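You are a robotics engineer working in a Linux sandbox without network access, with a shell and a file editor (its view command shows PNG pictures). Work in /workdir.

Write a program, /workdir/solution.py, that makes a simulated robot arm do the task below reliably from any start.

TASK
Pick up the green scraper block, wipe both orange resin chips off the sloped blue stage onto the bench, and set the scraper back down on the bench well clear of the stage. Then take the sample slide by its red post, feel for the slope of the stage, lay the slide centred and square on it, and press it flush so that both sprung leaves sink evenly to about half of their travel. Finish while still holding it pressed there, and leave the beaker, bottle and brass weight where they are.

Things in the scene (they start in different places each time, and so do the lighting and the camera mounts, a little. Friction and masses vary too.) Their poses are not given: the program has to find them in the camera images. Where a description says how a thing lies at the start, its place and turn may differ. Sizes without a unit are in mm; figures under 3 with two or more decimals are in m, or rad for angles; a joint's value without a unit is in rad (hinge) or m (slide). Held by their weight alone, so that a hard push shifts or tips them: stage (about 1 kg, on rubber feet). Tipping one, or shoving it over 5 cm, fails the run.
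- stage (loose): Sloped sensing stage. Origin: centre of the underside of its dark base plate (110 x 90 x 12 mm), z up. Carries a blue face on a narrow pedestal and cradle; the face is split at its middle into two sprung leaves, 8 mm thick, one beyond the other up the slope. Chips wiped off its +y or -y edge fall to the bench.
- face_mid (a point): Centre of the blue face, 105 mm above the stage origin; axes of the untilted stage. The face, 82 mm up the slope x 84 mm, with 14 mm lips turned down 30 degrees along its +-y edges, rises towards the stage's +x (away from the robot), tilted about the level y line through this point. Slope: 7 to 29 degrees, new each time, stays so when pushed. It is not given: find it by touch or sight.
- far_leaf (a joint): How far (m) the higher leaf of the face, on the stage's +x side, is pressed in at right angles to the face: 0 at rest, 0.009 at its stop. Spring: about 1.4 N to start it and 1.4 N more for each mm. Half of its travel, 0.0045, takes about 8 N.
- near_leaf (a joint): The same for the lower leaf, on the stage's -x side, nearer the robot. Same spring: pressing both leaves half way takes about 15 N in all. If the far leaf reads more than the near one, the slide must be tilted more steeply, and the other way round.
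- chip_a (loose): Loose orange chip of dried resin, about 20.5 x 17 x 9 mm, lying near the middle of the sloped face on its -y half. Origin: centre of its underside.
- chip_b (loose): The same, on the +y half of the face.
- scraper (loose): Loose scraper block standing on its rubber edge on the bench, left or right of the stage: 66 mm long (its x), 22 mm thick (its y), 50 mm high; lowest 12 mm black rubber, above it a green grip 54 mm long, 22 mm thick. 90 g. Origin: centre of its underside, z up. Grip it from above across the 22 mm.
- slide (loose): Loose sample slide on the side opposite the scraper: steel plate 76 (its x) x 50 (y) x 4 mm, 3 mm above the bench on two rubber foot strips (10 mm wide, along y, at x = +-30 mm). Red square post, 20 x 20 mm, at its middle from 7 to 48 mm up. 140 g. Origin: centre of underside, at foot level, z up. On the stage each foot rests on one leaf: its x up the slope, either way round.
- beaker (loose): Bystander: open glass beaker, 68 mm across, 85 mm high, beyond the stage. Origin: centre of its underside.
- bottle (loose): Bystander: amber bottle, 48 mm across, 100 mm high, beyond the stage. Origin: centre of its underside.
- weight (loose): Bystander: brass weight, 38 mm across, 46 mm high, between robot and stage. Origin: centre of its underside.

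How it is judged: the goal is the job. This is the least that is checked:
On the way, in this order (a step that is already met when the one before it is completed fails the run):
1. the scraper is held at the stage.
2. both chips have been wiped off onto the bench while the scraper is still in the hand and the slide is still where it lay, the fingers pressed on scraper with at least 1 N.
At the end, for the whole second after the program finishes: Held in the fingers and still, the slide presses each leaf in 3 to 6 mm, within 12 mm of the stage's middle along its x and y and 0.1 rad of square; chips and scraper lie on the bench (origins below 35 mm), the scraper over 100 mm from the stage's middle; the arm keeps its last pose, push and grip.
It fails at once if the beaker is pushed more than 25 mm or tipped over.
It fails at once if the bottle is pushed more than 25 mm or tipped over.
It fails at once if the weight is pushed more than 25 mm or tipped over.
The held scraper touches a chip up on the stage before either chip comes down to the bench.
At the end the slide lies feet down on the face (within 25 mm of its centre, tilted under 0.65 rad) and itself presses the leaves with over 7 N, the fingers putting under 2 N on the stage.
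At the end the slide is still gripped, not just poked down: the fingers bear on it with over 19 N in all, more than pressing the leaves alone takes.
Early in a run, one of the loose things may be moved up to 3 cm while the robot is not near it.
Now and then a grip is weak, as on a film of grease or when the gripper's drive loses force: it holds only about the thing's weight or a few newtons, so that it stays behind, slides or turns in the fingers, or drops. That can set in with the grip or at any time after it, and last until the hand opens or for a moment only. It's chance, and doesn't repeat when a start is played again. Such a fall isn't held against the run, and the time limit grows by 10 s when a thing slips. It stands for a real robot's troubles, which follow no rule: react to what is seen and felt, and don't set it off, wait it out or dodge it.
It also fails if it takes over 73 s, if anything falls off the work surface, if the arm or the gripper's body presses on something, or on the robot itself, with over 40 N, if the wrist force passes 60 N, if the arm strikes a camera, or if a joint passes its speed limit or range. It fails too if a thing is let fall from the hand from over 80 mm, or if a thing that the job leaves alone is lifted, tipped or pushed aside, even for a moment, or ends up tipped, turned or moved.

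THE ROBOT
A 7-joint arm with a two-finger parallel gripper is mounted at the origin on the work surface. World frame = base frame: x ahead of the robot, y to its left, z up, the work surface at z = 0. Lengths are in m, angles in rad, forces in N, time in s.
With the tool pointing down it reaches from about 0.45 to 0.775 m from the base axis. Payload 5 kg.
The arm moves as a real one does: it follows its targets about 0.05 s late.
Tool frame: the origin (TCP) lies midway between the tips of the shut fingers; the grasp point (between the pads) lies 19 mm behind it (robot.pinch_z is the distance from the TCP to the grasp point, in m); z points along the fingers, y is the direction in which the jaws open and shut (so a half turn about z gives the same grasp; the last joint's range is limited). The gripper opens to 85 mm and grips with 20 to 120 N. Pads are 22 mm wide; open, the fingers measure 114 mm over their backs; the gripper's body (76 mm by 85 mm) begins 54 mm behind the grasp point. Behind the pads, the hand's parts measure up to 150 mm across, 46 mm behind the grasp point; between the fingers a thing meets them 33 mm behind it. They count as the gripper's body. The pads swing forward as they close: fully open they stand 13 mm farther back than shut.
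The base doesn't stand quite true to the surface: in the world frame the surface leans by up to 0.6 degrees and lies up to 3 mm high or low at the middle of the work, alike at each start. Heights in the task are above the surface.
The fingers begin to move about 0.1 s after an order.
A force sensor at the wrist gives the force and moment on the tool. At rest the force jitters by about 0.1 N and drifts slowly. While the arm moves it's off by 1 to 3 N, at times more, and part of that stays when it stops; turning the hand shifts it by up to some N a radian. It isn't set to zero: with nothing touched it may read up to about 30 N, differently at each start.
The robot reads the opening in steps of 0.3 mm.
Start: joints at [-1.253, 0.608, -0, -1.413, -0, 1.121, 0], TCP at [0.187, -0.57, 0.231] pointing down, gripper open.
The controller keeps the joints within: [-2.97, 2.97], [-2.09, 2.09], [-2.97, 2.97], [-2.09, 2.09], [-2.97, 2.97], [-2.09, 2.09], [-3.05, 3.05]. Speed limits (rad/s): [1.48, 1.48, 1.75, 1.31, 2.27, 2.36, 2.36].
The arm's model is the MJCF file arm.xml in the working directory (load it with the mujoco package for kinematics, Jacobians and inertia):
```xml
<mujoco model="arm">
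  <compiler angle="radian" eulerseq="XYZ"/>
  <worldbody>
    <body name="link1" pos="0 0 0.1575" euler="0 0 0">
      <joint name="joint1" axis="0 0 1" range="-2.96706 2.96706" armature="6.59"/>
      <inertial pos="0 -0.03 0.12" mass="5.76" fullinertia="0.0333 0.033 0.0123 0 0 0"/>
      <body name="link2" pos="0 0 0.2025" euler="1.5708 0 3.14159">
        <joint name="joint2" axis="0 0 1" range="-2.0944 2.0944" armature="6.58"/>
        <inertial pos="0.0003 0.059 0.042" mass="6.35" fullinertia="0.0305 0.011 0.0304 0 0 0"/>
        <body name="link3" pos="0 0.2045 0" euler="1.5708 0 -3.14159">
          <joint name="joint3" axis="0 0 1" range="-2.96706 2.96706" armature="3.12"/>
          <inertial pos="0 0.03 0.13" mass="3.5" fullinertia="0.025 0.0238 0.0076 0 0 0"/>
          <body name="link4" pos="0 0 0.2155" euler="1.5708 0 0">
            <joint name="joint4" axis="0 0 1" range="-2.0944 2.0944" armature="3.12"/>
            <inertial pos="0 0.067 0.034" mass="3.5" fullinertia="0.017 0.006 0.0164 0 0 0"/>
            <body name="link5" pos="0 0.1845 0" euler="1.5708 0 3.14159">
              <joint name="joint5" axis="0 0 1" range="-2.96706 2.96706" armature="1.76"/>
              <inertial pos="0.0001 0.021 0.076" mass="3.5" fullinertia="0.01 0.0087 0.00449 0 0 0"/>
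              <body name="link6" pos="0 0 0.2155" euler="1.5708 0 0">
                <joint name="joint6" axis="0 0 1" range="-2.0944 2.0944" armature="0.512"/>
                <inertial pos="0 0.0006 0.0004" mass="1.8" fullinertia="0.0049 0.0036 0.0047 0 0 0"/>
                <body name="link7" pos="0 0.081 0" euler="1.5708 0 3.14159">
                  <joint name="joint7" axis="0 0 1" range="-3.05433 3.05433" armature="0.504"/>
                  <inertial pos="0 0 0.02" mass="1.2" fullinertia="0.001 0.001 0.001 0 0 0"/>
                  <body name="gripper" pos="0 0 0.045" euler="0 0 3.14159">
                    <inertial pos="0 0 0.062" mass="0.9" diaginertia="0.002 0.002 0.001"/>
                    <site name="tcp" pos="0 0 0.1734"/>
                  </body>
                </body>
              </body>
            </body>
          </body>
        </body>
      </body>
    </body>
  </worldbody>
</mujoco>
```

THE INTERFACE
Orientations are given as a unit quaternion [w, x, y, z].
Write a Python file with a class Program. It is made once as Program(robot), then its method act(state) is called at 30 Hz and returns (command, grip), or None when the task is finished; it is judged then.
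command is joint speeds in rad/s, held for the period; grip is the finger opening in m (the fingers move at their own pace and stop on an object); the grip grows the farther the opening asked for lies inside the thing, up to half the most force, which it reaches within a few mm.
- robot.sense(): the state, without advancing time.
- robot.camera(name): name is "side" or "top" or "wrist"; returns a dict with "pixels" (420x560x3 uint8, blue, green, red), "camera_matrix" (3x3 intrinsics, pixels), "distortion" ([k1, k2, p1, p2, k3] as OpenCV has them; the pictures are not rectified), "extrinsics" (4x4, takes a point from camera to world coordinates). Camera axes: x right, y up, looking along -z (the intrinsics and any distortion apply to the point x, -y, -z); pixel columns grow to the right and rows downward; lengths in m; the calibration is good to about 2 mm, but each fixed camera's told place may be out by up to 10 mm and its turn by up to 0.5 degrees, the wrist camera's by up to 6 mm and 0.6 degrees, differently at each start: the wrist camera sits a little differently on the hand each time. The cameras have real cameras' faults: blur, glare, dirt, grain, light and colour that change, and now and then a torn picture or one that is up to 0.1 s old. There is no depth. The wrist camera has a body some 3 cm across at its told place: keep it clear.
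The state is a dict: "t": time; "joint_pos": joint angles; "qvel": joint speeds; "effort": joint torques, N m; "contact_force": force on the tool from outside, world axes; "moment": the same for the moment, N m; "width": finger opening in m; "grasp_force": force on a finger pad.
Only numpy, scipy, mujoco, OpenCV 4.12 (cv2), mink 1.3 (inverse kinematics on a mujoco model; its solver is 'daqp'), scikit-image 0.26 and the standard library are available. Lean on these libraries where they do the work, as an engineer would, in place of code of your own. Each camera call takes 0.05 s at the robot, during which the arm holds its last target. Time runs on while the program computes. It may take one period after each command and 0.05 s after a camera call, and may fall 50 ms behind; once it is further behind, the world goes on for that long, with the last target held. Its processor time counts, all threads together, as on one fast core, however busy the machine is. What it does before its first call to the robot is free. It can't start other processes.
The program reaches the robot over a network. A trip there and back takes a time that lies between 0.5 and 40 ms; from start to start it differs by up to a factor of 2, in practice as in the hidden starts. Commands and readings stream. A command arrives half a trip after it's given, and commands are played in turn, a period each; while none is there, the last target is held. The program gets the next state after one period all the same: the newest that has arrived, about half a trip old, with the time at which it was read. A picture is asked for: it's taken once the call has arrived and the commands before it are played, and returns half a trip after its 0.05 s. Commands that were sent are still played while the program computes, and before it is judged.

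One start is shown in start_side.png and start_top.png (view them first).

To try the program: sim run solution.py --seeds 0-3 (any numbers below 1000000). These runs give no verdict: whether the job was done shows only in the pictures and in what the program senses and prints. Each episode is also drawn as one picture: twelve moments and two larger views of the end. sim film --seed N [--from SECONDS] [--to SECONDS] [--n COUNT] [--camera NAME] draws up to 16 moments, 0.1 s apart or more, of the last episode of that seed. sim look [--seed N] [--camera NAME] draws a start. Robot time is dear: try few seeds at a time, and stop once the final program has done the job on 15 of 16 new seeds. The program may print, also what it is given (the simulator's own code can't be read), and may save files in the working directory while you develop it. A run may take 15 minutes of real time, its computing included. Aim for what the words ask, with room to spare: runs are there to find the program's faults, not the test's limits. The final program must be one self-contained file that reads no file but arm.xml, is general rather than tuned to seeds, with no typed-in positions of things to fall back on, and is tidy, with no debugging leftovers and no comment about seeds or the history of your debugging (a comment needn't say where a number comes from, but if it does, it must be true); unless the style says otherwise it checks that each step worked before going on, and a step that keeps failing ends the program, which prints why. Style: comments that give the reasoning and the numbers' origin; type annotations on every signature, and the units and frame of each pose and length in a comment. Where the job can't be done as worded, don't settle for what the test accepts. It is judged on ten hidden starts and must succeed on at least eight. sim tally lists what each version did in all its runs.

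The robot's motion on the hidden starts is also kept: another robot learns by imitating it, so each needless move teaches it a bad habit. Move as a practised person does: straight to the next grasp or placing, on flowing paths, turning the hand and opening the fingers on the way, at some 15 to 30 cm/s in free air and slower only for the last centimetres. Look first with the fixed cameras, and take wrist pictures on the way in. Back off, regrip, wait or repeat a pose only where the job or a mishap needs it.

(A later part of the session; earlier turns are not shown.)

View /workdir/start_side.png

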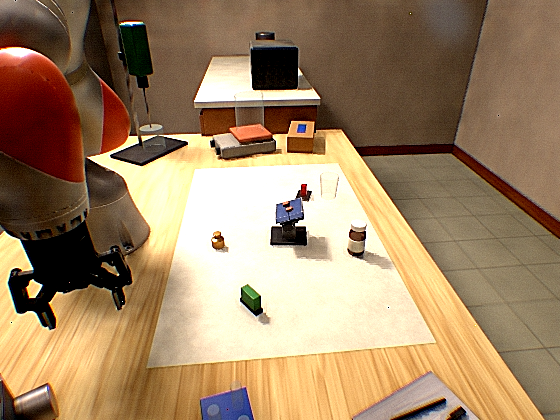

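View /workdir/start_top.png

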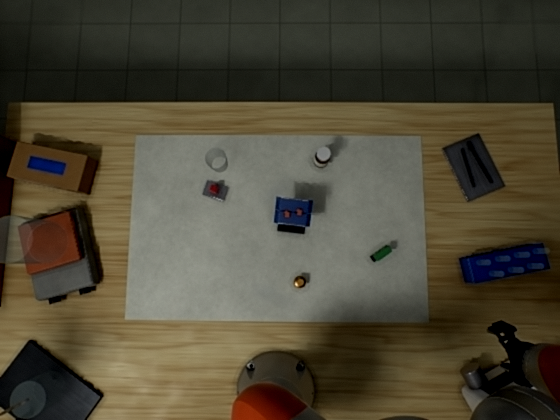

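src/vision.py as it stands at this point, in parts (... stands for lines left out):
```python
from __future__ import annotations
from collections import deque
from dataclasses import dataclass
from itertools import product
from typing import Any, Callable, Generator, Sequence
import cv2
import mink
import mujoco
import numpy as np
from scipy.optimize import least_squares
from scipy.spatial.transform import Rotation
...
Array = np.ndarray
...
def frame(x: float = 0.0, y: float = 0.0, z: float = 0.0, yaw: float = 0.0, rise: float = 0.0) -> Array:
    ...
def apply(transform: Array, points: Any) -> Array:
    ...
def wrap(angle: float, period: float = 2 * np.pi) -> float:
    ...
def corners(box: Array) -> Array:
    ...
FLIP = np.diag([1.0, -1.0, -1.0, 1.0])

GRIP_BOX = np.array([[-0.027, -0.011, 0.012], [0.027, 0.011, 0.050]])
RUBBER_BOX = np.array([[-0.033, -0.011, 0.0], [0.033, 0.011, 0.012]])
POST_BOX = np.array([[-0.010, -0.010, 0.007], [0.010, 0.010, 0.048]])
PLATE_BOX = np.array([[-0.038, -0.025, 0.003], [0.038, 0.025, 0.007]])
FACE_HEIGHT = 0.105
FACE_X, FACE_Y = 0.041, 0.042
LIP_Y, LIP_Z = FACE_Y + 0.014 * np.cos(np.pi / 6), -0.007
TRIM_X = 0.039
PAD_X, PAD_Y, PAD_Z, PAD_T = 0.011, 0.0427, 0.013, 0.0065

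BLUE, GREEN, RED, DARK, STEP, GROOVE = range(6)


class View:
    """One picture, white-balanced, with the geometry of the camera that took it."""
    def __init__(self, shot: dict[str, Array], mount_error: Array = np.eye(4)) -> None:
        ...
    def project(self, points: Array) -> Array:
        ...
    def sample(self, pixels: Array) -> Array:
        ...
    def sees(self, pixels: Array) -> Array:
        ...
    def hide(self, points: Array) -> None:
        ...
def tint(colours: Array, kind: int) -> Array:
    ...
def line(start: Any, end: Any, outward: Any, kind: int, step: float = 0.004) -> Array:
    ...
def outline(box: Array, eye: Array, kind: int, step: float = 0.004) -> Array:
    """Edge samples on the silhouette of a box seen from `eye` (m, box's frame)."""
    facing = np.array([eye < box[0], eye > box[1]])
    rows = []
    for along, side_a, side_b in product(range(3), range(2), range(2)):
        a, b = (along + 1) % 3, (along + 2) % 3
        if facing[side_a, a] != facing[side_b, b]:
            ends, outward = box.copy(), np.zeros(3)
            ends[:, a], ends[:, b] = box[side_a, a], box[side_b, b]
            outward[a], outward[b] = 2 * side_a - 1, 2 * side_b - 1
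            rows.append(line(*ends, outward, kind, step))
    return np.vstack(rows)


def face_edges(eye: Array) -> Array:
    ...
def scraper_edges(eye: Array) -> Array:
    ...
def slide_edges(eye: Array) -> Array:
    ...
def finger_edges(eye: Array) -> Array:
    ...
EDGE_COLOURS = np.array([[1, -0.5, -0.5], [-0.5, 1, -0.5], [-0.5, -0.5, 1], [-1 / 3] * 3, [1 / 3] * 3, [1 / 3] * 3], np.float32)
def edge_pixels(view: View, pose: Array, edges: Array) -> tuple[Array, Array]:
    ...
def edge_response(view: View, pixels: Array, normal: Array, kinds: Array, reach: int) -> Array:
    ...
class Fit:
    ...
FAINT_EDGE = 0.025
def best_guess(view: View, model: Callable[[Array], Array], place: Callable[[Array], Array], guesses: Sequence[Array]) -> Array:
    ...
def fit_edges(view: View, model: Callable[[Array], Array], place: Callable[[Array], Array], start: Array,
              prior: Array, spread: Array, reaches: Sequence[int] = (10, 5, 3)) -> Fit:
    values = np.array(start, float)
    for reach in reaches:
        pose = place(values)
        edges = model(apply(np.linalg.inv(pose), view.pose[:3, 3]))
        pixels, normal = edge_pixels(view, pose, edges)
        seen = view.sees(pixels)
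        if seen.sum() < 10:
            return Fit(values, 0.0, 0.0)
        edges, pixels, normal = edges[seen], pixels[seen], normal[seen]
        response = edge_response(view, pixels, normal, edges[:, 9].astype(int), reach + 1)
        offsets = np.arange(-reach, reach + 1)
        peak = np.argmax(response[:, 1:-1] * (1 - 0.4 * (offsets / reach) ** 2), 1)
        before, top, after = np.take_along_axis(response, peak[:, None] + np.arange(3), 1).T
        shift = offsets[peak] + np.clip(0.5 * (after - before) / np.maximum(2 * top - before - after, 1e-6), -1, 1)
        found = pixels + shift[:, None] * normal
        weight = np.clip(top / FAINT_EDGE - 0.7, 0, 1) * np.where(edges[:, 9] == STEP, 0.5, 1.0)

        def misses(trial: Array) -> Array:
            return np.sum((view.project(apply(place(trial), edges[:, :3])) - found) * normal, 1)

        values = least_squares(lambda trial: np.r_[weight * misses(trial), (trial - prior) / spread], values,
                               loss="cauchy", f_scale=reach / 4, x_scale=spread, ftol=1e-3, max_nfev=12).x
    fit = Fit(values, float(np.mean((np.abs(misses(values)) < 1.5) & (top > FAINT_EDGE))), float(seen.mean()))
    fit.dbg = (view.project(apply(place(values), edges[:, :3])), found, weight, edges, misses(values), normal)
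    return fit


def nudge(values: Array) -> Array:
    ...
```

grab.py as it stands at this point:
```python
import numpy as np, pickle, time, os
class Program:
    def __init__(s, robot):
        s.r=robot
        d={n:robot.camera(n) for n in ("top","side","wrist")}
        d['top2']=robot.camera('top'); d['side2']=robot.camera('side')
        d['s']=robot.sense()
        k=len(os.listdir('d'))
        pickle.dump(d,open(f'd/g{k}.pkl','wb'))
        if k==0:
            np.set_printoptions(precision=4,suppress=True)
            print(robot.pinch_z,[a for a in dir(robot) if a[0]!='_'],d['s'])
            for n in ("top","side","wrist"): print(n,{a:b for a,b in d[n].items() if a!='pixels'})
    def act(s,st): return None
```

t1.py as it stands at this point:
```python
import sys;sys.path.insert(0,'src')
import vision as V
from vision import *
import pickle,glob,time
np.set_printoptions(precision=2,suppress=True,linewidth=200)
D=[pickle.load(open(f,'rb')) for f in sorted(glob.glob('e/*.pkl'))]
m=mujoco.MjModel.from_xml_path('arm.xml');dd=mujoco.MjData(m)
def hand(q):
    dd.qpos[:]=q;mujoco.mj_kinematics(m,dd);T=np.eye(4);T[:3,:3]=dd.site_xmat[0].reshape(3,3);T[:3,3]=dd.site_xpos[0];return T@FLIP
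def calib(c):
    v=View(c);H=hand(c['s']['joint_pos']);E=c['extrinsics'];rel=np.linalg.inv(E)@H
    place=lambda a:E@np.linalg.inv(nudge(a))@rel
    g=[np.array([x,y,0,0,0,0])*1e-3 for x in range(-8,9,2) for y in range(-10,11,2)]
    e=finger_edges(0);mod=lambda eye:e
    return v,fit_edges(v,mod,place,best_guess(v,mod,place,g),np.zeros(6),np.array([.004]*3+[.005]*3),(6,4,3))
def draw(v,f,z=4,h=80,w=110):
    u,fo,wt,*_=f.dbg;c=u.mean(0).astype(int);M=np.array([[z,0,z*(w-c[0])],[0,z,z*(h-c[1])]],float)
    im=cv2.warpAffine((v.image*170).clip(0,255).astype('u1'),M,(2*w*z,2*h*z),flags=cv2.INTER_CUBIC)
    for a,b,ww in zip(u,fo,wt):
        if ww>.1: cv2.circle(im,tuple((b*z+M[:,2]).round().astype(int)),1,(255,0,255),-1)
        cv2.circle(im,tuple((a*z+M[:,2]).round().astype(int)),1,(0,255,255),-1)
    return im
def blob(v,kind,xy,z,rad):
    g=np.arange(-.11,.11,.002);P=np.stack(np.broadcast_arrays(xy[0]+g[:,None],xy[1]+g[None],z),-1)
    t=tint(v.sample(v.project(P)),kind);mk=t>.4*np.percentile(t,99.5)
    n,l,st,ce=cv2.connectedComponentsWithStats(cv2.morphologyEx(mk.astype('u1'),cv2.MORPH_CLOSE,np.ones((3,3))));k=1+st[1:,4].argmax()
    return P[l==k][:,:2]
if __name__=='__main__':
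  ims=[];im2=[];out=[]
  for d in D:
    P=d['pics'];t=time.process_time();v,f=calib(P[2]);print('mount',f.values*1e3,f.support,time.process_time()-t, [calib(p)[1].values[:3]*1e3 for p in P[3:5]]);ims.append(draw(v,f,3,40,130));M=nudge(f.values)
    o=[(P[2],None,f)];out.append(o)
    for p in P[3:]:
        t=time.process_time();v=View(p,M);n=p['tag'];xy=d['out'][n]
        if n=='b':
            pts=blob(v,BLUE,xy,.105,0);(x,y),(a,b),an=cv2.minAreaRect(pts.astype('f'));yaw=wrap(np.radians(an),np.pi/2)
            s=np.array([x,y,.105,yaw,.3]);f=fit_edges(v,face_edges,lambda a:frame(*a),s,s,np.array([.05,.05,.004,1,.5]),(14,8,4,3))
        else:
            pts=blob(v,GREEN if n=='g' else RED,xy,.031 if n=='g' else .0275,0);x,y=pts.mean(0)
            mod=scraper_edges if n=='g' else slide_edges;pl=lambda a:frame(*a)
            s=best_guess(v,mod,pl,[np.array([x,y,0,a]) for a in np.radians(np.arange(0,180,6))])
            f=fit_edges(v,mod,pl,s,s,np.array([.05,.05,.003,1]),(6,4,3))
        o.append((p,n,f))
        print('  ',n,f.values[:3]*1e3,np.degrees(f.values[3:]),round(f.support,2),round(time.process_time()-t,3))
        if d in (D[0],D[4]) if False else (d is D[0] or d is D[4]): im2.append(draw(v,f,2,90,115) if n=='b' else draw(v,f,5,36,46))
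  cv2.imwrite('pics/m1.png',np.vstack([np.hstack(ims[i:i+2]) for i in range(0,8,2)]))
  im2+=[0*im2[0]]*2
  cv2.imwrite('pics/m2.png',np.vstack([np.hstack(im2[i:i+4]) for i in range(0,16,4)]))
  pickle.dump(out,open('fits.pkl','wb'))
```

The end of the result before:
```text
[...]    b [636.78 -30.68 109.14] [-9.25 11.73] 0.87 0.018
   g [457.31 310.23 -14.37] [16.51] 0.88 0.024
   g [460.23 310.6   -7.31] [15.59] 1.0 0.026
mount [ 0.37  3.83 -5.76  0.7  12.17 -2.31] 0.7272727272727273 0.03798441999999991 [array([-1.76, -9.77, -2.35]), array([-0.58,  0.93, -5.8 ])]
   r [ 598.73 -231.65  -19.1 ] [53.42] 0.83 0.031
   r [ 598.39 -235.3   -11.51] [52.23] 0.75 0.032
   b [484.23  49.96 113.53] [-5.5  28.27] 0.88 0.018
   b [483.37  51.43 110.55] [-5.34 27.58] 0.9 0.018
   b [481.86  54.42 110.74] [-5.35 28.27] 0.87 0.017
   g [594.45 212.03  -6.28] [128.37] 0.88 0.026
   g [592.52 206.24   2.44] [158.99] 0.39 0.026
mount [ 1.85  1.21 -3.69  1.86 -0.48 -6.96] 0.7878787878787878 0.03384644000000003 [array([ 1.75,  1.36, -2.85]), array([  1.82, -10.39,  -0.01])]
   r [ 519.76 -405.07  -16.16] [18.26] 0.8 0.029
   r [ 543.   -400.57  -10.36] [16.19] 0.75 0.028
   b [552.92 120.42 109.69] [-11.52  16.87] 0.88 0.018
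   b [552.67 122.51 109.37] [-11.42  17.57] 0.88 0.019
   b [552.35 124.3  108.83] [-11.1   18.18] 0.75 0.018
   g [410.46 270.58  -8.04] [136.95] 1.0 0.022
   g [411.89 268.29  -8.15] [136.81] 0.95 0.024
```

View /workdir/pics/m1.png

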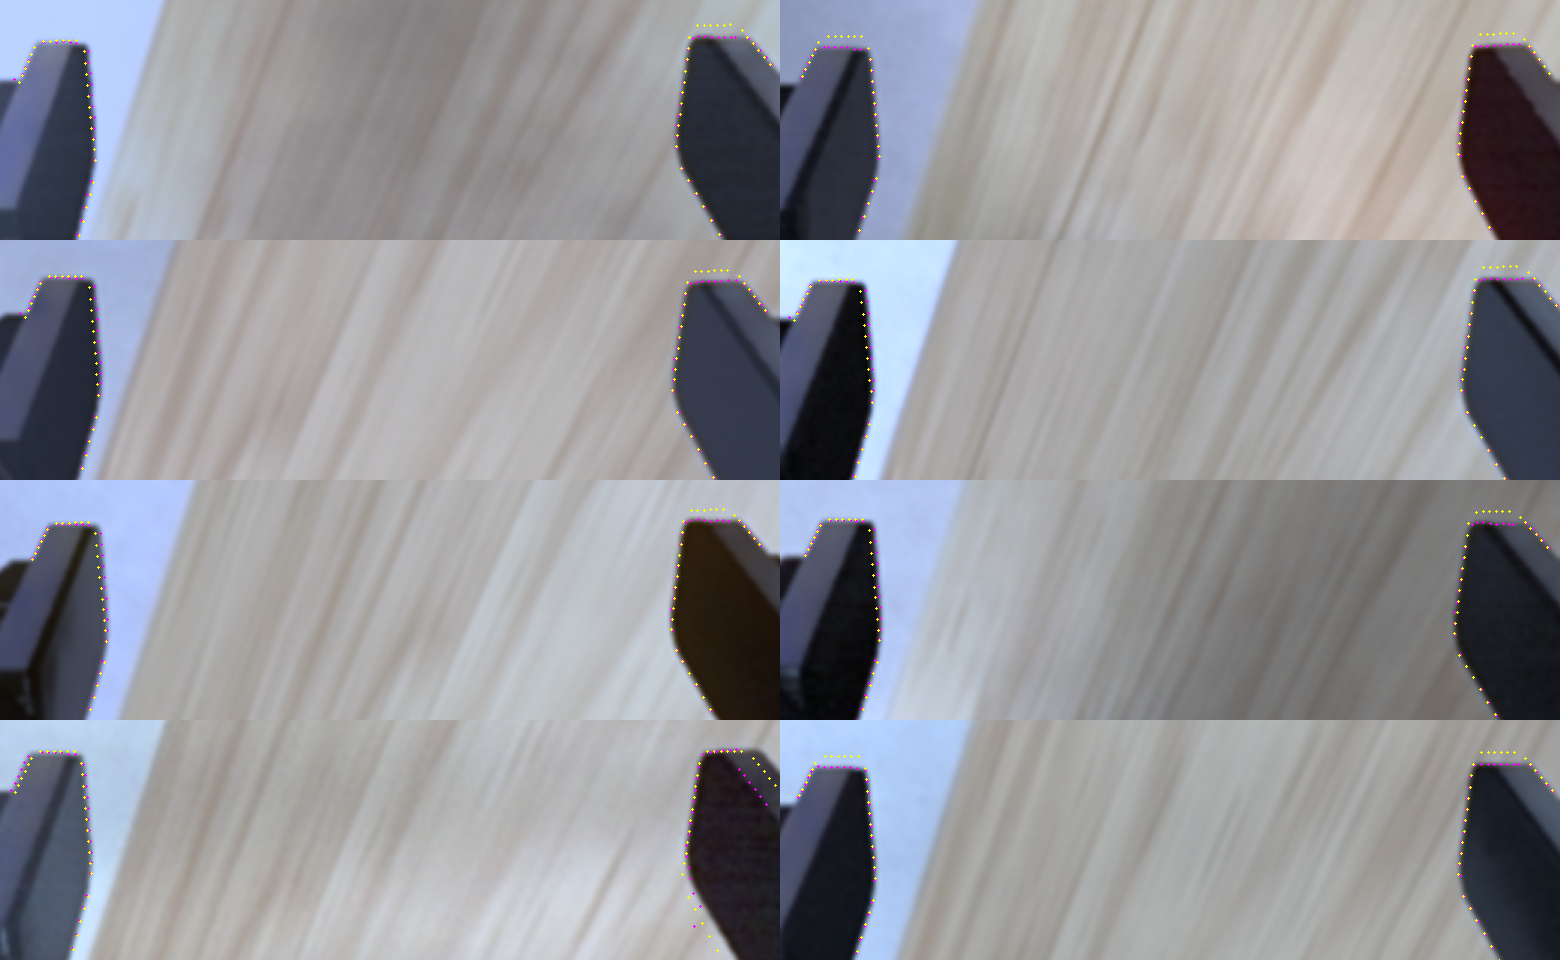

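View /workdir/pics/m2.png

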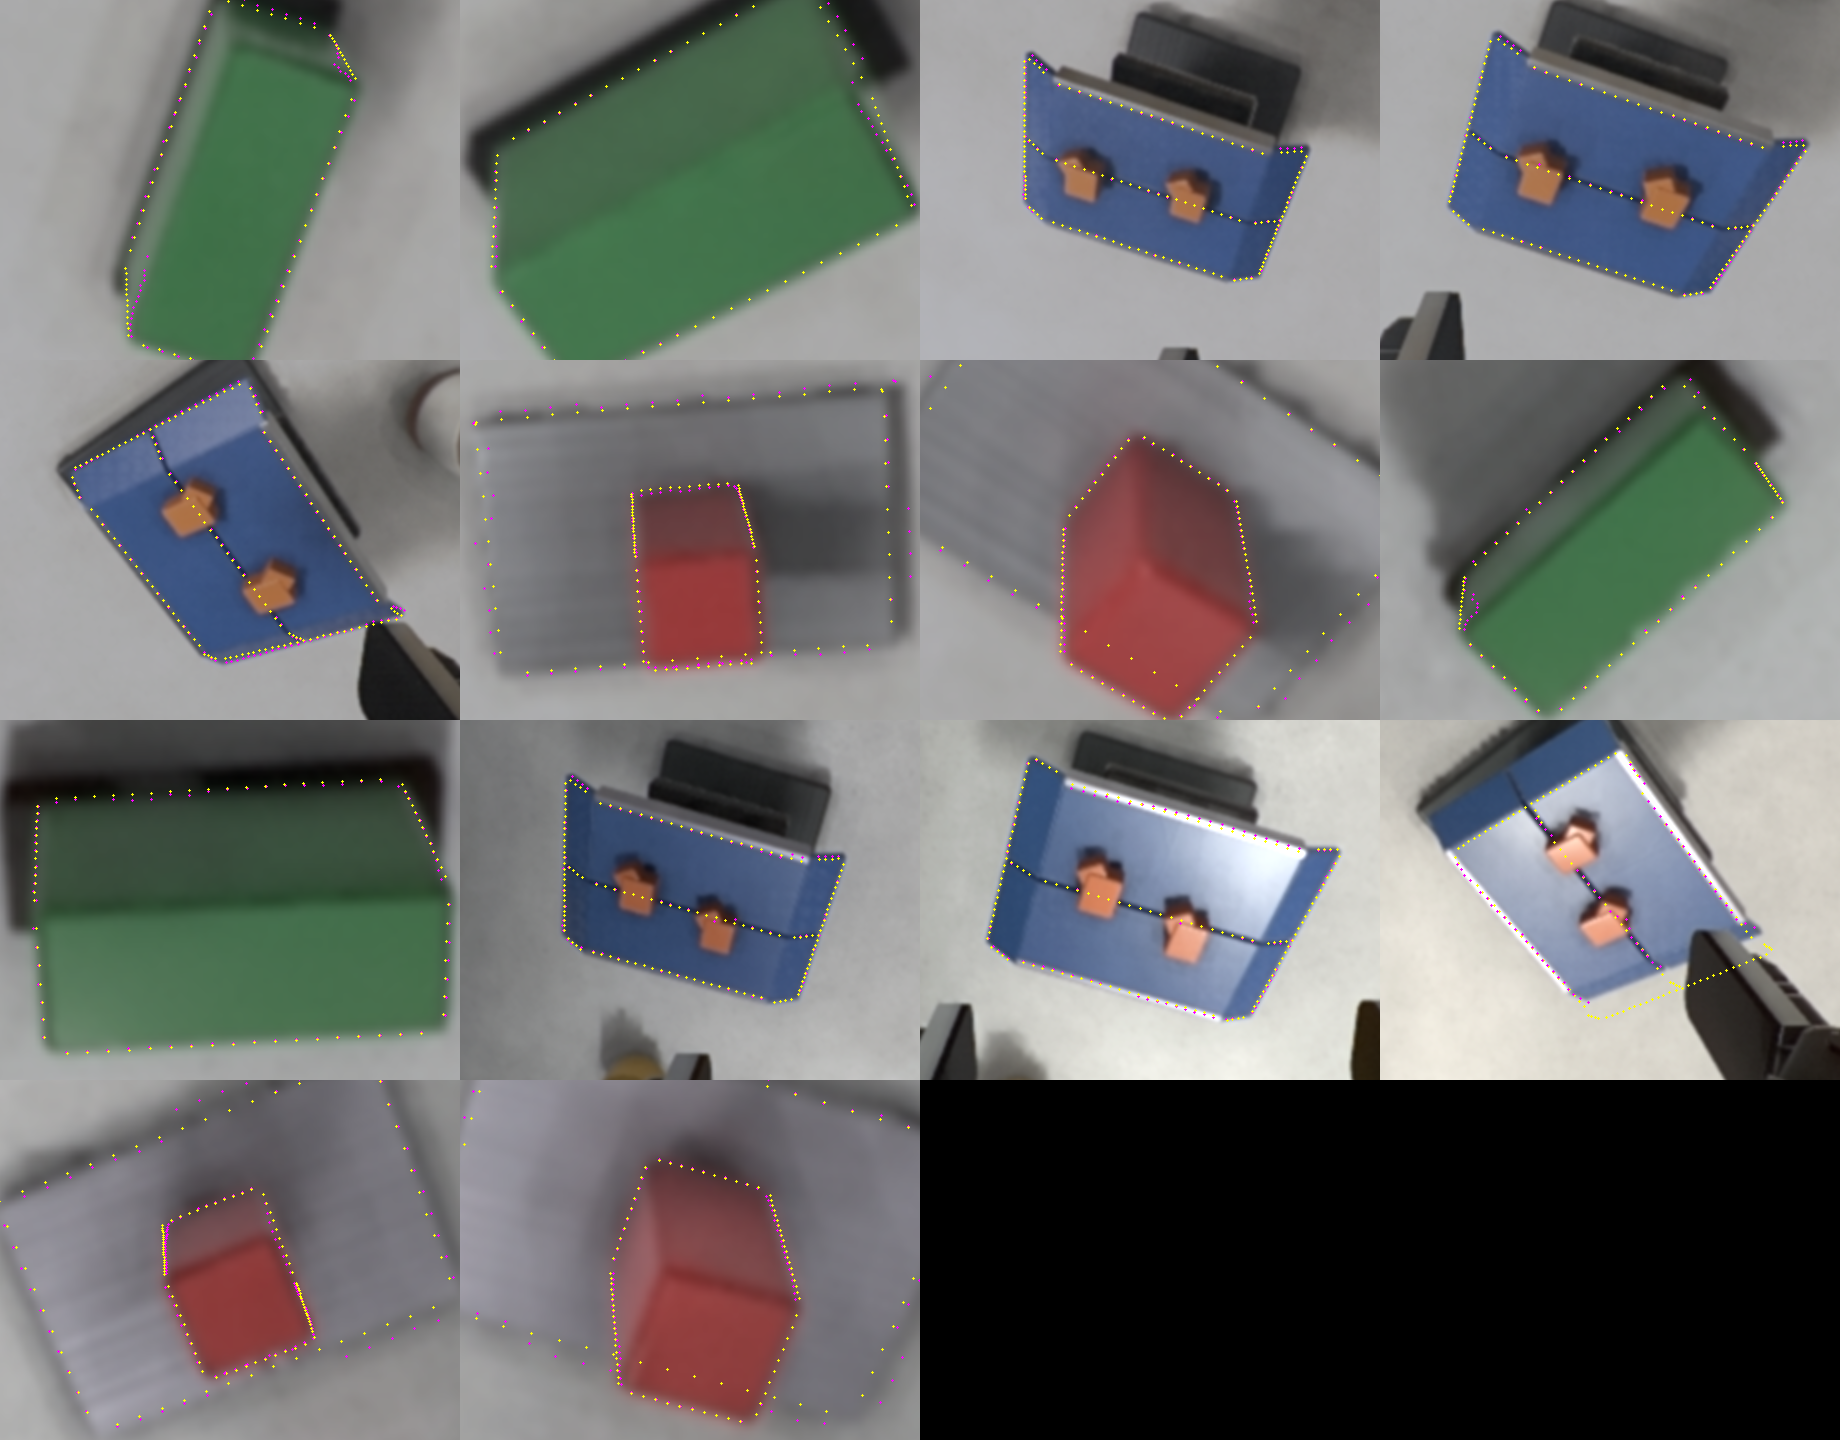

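```bash
cd /workdir; python - <<'E'
s=open('src/vision.py').read()
a=s.index("        values = least_squares(");b=s.index("    fit = Fit(values, float(np.mean((np.abs")
s=s[:a]+'''        def cost(trial: Array) -> Array:
            miss, knee = misses(trial), reach / 4
            return np.r_[weight * np.sign(miss) * knee * np.sqrt(np.log1p((miss / knee) ** 2)), (trial - prior) / spread]

        values = least_squares(cost, values, x_scale=spread, ftol=1e-3, max_nfev=12).x
'''+s[b:]
s=s.replace("PAD_X, PAD_Y, PAD_Z, PAD_T = 0.011, 0.0427, 0.013, 0.0065","PAD_X, PAD_Y, PAD_Z, PAD_T = 0.0103, 0.0427, 0.015, 0.0065")
open('src/vision.py','w').write(s)
E
python t1.py > t1.out; grep mount t1.out; cat > ba.py <<'E'
from t1 import *
from scipy.sparse import lil_matrix
F=pickle.load(open('fits.pkl','rb'))
# global: pad near x, pad far x, pad y, pad z, pad outer y | lip y, lip z, trim x, lip end x far, near | green shrink, red shrink, plate shrink
names='padxn padxf pady padz pado lipy lipz trimfar trimnear lipxf lipxn green red plate'.split();G=len(names)
def pts(n,e,g):
    P=e[:,:3].copy();o=e[:,6:9];k=e[:,9]
    if n is None:
        s=np.sign(P[:,1]);u=(P[:,0]/PAD_X+1)/2;P[:,0]+=u*g[0]-(1-u)*g[1];w=(abs(P[:,1])-PAD_Y)/PAD_T;P[:,1]+=s*(g[2]*(1-w)+g[4]*w);P[:,2]+=g[3]
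    elif n=='b':
        w=np.clip((abs(P[:,1])-FACE_Y)/(LIP_Y-FACE_Y),0,1);P[:,1]+=np.sign(P[:,1])*w*g[5];P[:,2]+=w*g[6]
        x=(k==BLUE)&(o[:,0]!=0);P[:,0]+=x*o[:,0]*np.where(w>0,np.where(o[:,0]>0,g[9],g[10]),np.where(o[:,0]>0,g[7],g[8]))
    else: P+=o*np.select([k==GREEN,k==RED],[g[11],g[12]],g[13])[:,None]
    return P
obs=[];x0=[np.zeros(G)]
for i,o in enumerate(F):
    st={}
    for p,n,f in o:
        if f.support<.6 : continue
        st.setdefault(n,f.values)
        if n and np.abs(f.values[:2]-st[n][:2]).max()>.01: continue
        obs.append((i,n,View(p),p['extrinsics'],hand(p['s']['joint_pos']),f.dbg))
    x0.append(np.r_[o[0][2].values,0,0,0,st['b'][[0,1,3,4]],st['g'][[0,1,3]],st['r'][[0,1,3]]])
x0=np.concatenate(x0)
def res(x,full=False):
    g=x[:G];X=x[G:].reshape(-1,19);R=[]
    for i,n,v,E,H,(u,fo,w,e,_,nr) in obs:
        a=X[i];v.pose=E@nudge(a[:6])@FLIP;zz=lambda x,y:a[6]+a[7]*(x-.55)+a[8]*y
        L=nudge(np.array([0,0,0,a[8],-a[7],0]))
        def on(x,y,*r): return frame(x,y,zz(x,y))@L@frame(0,0,*r)
        T=H if n is None else on(a[9],a[10],.105,a[11],a[12]) if n=='b' else on(a[13],a[14],0,a[15]) if n=='g' else on(a[16],a[17],0,a[18])
        m=np.sum((v.project(apply(T,pts(n,e,g)))-fo)*nr,1);R.append(w*np.sign(m)*np.sqrt(np.log1p((m/.7)**2))*.7)
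    if full:return R
    return np.concatenate(R+[(X[:,:9]/np.array([.0035]*3+[.005]*3+[.002,.004,.004])).ravel(),g/.005])
R=res(x0,1);S=lil_matrix((len(res(x0)),len(x0)));k=0
for r,o in zip(R,obs): S[k:k+len(r),:G]=1;S[k:k+len(r),G+19*o[0]:G+19*o[0]+19]=1;k+=len(r)
for i in range(len(F)): S[k:k+9,G+19*i:G+19*i+19]=1;k+=9
S[k:,:G]=1
r=least_squares(res,x0,x_scale=np.ones(len(x0))*.01,max_nfev=40);x=r.x
print(dict(zip(names,(x[:G]*1e3).round(2).tolist())),np.sqrt(np.mean(r.fun**2)))
X=x[G:].reshape(-1,19);print(np.c_[X[:,:11]*1e3,np.degrees(X[:,11:13])]);print(X[:,:9].mean(0)*1e3);np.save('ba.npy',X)
E
time python ba.py
```

```text
mount [-1.91  4.4  -1.29  1.8  -2.67 -7.02] 0.890625 0.033964500000000175 [array([-2.07,  4.48, -0.47]), array([-2.06,  4.55, -0.54])]
mount [ 3.78  3.24 -1.14  1.69 -2.12 -3.34] 0.8125 0.03077806999999999 [array([ 3.69,  3.41, -0.09]), array([ 3.72,  3.42, -0.38])]
mount [-0.66  4.81  1.23  1.63  1.27  1.54] 0.890625 0.03031644 [array([-0.8 ,  5.  ,  2.12]), array([-0.75,  5.02,  1.92])]
mount [-0.19  1.11 -3.06  1.68 -1.63 -4.36] 0.890625 0.03036439000000013 [array([-0.2 ,  1.34, -2.  ]), array([-0.19,  1.33, -2.17])]
mount [-0.1  -1.42  3.53  0.43 -1.68 -5.56] 0.859375 0.03020014999999976 [array([-0.13, -1.27,  4.54]), array([-0.12, -1.29,  4.15])]
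mount [-1.23 -3.7   0.91 -0.    0.61 -0.05] 0.890625 0.029187820000000197 [array([-1.38, -3.57,  1.76]), array([-1.32, -3.55,  1.53])]
mount [-1.8   2.05 -4.78  1.96 -0.87 -4.79] 0.828125 0.03212641999999999 [array([-1.89,  2.28, -3.79]), array([-1.93,  2.24, -4.12])]
mount [ 1.58  1.3  -2.04  1.47 -1.47 -4.46] 0.875 0.030680740000000206 [array([ 1.58,  1.48, -1.03]), array([ 1.61,  1.5 , -1.24])]
{'padxn': -0.51, 'padxf': -0.48, 'pady': -0.46, 'padz': -0.19, 'pado': 0.7, 'lipy': 1.37, 'lipz': -0.31, 'trimfar': -0.96, 'trimnear': -0.52, 'lipxf': 0.41, 'lipxn': -0.6, 'green': -0.58, 'red': -0.68, 'plate': -0.35} 0.3795004321167702
[[ -2.71   3.72  -2.3    3.62  -8.22  -4.85   0.21  -4.19  -0.14 644.01 -88.71 -19.5   24.88]
 [  3.62   2.57  -2.13   3.55  -3.47  -2.43  -0.04   0.21  -2.   625.02  66.68  17.97  13.9 ]
 [ -0.9    4.32   0.1    2.22   0.38   4.87  -0.48   0.46  -1.43 547.92  58.27 -16.61  20.17]
 [ -0.58   0.43  -4.14   3.4   -3.63  -0.78   0.35  -1.09   0.24 489.06  35.58   3.22   9.24]
 [ -0.05  -2.39   2.69   4.96  -1.86  -5.68   0.06  -0.28  -1.61 541.82 -78.4  -16.95  20.15]
 [ -1.59  -4.39  -0.25   2.21  -0.88   4.4    0.13  -4.2   -0.66 635.41 -32.86  -8.72   8.59]
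 [ -2.2    1.52  -5.93   2.7   -3.04  -0.86   0.94  -4.02   0.25 479.65  50.19  -5.16  26.87]
 [  2.24   0.41  -2.9    4.76   2.64  -3.62   0.78  -1.68  -2.17 551.84 122.26 -11.08  13.9 ]]
[-0.27  0.78 -1.86  3.43 -2.26 -1.12  0.24 -1.85 -0.94]

real	0m31.548s
user	0m50.237s
sys	0m0.332s
```

```bash
cd /workdir; python - <<'E'
s=open('src/vision.py').read()
s=s.replace("PAD_X, PAD_Y, PAD_Z, PAD_T = 0.0103, 0.0427, 0.015, 0.0065","PAD_X, PAD_Y, PAD_Z, PAD_T = 0.0098, 0.0423, 0.0148, 0.0076\nROUNDING = 0.0006")
s=s.replace("LIP_Y, LIP_Z = FACE_Y + 0.014 * np.cos(np.pi / 6), -0.007","LIP_Y, LIP_Z = 0.0555, -0.0073").replace("TRIM_X = 0.039","TRIM_X = 0.0383")
s=s.replace("rows.append(line(*ends, outward, kind, step))","rows.append(line(*(ends - ROUNDING * outward), outward, kind, step))")
s+='''

def level_grid(centre: Array, half: Sequence[float], z: float, cell: float) -> Array:
    xs, ys = (np.arange(-h, h + cell / 2, cell) for h in half)
    return np.stack(np.broadcast_arrays(centre[0] + xs[:, None], centre[1] + ys[None], z), -1)


WORK_CENTRE, WORK_HALF = np.array([0.58, 0.0]), (0.26, 0.48)
CELL = 0.004


def colour_peak(view: View, kind: int, grid: Array, size: float, avoid: Sequence[tuple[Array, float]] = ()) -> tuple[Array, float]:
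    cell = grid[1, 0, 0] - grid[0, 0, 0]
    pixels = view.project(grid)
    score = np.maximum(tint(view.sample(pixels), kind), 0) * view.sees(pixels)
    for centre, radius in avoid:
        score[np.linalg.norm(grid[..., :2] - centre[:2], axis=-1) < radius] = 0
    score = cv2.GaussianBlur(score.astype(np.float32), (0, 0), size / cell, borderType=cv2.BORDER_CONSTANT)
    best = np.unravel_index(score.argmax(), score.shape)
    return grid[best], float(score[best])


def find_round(view: View, radius: float, height: float, avoid: Sequence[tuple[Array, float]]) -> tuple[Array, float]:
    grid = level_grid(WORK_CENTRE, (0.30, 0.48), height, CELL)
    shade = np.log(view.sample(view.project(grid)).mean(-1) + 0.05)
    slope = np.stack(np.gradient(shade))
    slope /= np.linalg.norm(slope, axis=0) + 0.015
    span = np.arange(-12, 13) * CELL
    offset = np.stack(np.meshgrid(span, span, indexing="ij"))
    distance = np.linalg.norm(offset, axis=0) + 1e-9
    ring = np.exp(-0.5 * ((distance - radius) / 0.003) ** 2)
    score = sum(cv2.filter2D(s, -1, k) for s, k in zip(slope, offset / distance * ring / ring.sum()))
    for centre, keep_off in avoid:
        score[np.linalg.norm(grid[..., :2] - centre[:2], axis=-1) < keep_off] = 0
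    best = np.unravel_index(score.argmax(), score.shape)
    return grid[best], float(score[best])
'''
open('src/vision.py','w').write(s)
E
python t1.py > t1.out; grep -v '  [gr]' t1.out; cat > t2.py <<'E'
from t1 import *
S=[pickle.load(open(f'd/g{k}.pkl','rb')) for k in range(12)]
S=[(d['top'],d['side']) for d in S]+[d['pics'][:2] for d in D]
ims=[]
for top,side in S:
    t=time.process_time();v=View(top);w=View(side)
    st,a=colour_peak(v,BLUE,level_grid(WORK_CENTRE,WORK_HALF,.105,CELL),.03)
    sc,b=colour_peak(v,GREEN,level_grid(WORK_CENTRE,WORK_HALF,.035,CELL),.012,[(st,.08)])
    sl,c=colour_peak(v,RED,level_grid(WORK_CENTRE,WORK_HALF,.03,CELL),.006,[(st,.1),(sc,.1)])
    av=[(st,.11),(sc,.07),(sl,.07)]
    bo,e=find_round(v,.025,.07,av+[(np.zeros(2),.55)])
    be,f=find_round(v,.034,.07,av+[(bo,.07),(np.zeros(2),.55)])
    pl=lambda a:frame(*a);Y=np.radians(np.arange(0,180,7.5))
    y1=best_guess(v,scraper_edges,pl,[np.r_[sc[:2],0,y] for y in Y])[3]
    y2=best_guess(v,slide_edges,pl,[np.r_[sl[:2],0,y] for y in Y])[3]
    print(np.array([a,b,c,e,f]),np.degrees([y1,y2]),round(time.process_time()-t,3),np.array([min(np.linalg.norm((p-q)[:2]) for q in (bo,be)) for p in (sc,sl,st)]+[np.linalg.norm((p-st)[:2]) for p in (sc,sl)])*1e3)
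    im=cv2.resize(top['pixels'],None,fx=1.5,fy=1.5)
    pt=lambda p:tuple((v.project(p)*1.5).round().astype(int))
    for p,col in((st,(255,255,0)),(bo,(0,0,255)),(be,(255,0,255))): cv2.circle(im,pt(p),2,col,-1)
    for p,y in((sc,y1),(sl,y2)): d=np.array([np.cos(y),np.sin(y),0])*.07;cv2.line(im,pt(p-d),pt(p+d),(0,255,255))
    ims.append(im[170:480,190:660])
cv2.imwrite('pics/m1.png',np.vstack([np.hstack(ims[i:i+4]) for i in range(0,20,4)]))
E
python t2.py
```

View /workdir/pics/m1.png

```text
mount [-1.78  4.16 -2.12  1.31 -2.41 -6.94] 0.9705882352941176 0.03461280000000011 [array([-1.96,  4.2 , -1.33]), array([-1.94,  4.29, -1.44])]
   b [644.23 -87.61 104.44] [-19.68  24.46] 0.92 0.017
   b [644.13 -88.22 104.54] [-19.67  24.45] 0.94 0.017
   b [643.98 -87.93 105.58] [-19.71  24.65] 0.91 0.016
mount [ 3.9   3.02 -2.08  0.8  -1.85 -3.47] 0.9705882352941176 0.03039729999999996 [array([ 3.8 ,  3.19, -1.16]), array([ 3.8 ,  3.2 , -1.35])]
   b [625.03  66.96 105.44] [17.76 13.18] 0.81 0.017
   b [624.75  66.99 104.9 ] [17.88 14.09] 0.94 0.017
   b [624.66  67.03 105.42] [17.97 13.97] 0.91 0.016
mount [-0.64  4.58  0.19  0.76  1.64  3.51] 0.9705882352941176 0.029520769999999974 [array([-0.75,  4.74,  1.08]), array([-0.71,  4.78,  0.94])]
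   b [547.43  58.92 103.54] [-16.83  20.09] 0.87 0.016
   b [547.37  58.43 103.94] [-16.81  20.15] 0.88 0.016
   b [547.73  58.65 105.21] [-16.75  20.39] 0.84 0.015
mount [-0.11  0.91 -3.95  0.78 -1.4  -3.85] 0.9852941176470589 0.0310492400000002 [array([-0.06,  1.16, -3.02]), array([-0.08,  1.14, -3.15])]
   b [489.23  35.71 105.88] [2.85 9.44] 0.91 0.016
   b [488.88  35.62 105.34] [3.02 9.32] 0.91 0.017
   b [488.79  35.67 105.99] [3.02 9.13] 0.9 0.016
mount [ 0.08 -1.6   2.57 -0.51 -0.95 -5.44] 0.9852941176470589 0.032209299999999885 [array([ 0.07, -1.47,  3.47]), array([ 0.03, -1.48,  3.22])]
   b [540.82 -77.93 104.71] [-16.92  20.08] 0.93 0.017
   b [541.22 -78.24 105.2 ] [-16.85  19.64] 0.89 0.018
   b [535.77 -96.13 103.  ] [-16.38  17.37] 0.4 0.02
mount [-1.2  -3.86 -0.14 -0.99  0.97  2.21] 0.9852941176470589 0.03219114000000012 [array([-1.22, -3.74,  0.73]), array([-1.19, -3.72,  0.55])]
   b [635.58 -32.54 104.49] [-8.99  7.82] 0.89 0.017
   b [635.49 -32.84 104.99] [-8.84  8.54] 0.94 0.016
   b [635.49 -32.52 105.79] [-8.88  8.54] 0.89 0.017
mount [-1.71  1.87 -5.7   1.   -0.59 -3.91] 0.9705882352941176 0.03223697000000003 [array([-1.7 ,  2.07, -4.88]), array([-1.81,  2.04, -5.  ])]
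   b [480.35  50.44 106.46] [-5.21 26.39] 0.89 0.018
   b [480.32  50.17 106.03] [-5.35 25.26] 0.86 0.017
   b [480.19  50.52 107.98] [-5.28 26.68] 0.83 0.016
mount [ 1.73  1.1  -2.96  0.47 -1.08 -4.74] 0.9558823529411765 0.03145033999999969 [array([ 1.74,  1.29, -2.07]), array([ 1.77,  1.29, -2.17])]
   b [551.16 121.97 104.69] [-11.14  13.68] 0.92 0.017
   b [551.57 122.02 105.54] [-11.16  13.95] 0.95 0.017
   b [552.02 122.3  107.07] [-10.95  14.33] 0.93 0.016
[0.36 0.33 0.63 0.74 0.52] [127.5   0. ] 0.073 [210.52 272.47 189.65 254.56 398.9 ]
[0.25 0.23 0.46 0.72 0.56] [ 22.5 165. ] 0.06 [430.52 232.03 267.55 174.26 367.15]
[0.18 0.29 0.22 0.68 0.55] [142.5 120. ] 0.06 [234.91 141.53 257.4  403.9  297.32]
[0.26 0.23 0.16 0.57 0.57] [135.  127.5] 0.06 [364.02 224.32 198.72 278.57 416.  ]
[0.27 0.29 0.52 0.59 0.47] [ 82.5 142.5] 0.059 [315.49 223.79 145.6  290.27 328.  ]
[0.16 0.31 0.53 0.66 0.53] [127.5  52.5] 0.059 [189.69 168.81 281.62 228.81 300.61]
[0.23 0.33 0.6  0.71 0.59] [135.   22.5] 0.06 [320.62 265.48 134.94 201.   532.38]
[0.3  0.17 0.45 0.63 0.61] [22.5  7.5] 0.063 [292.03 192.33 197.91 409.68 274.84]
[0.34 0.37 0.58 0.69 0.59] [165. 120.] 0.063 [296.97 302.97 232.03 404.47 341.9 ]
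[0.23 0.26 0.36 0.55 0.56] [142.5 105. ] 0.061 [472.76 203.84 133.69 494.19 301.3 ]
[0.16 0.17 0.11 0.53 0.47] [60. 45.] 0.061 [597.06 284.87 302.34 300.53 497.95]
[0.25 0.25 0.41 0.69 0.54] [127.5 127.5] 0.063 [198.31 358.78 279.57 364.09 370.79]
[0.26 0.23 0.16 0.57 0.57] [135.  127.5] 0.062 [364.02 224.32 198.72 278.57 416.  ]
[0.25 0.23 0.46 0.72 0.56] [ 22.5 165. ] 0.063 [430.52 232.03 267.55 174.26 367.15]
[0.36 0.33 0.63 0.74 0.52] [127.5   0. ] 0.062 [210.52 272.47 189.65 254.56 398.9 ]
[0.18 0.29 0.22 0.68 0.55] [142.5 120. ] 0.061 [234.91 141.53 257.4  403.9  297.32]
[0.27 0.29 0.52 0.59 0.47] [ 82.5 142.5] 0.063 [315.49 223.79 145.6  290.27 328.  ]
[0.3  0.17 0.45 0.63 0.61] [22.5  7.5] 0.062 [292.03 192.33 197.91 409.68 274.84]
[0.16 0.31 0.53 0.66 0.53] [127.5  52.5] 0.063 [189.69 168.81 281.62 228.81 300.61]
[0.23 0.33 0.6  0.71 0.59] [135.   22.5] 0.062 [320.62 265.48 134.94 201.   532.38]
```

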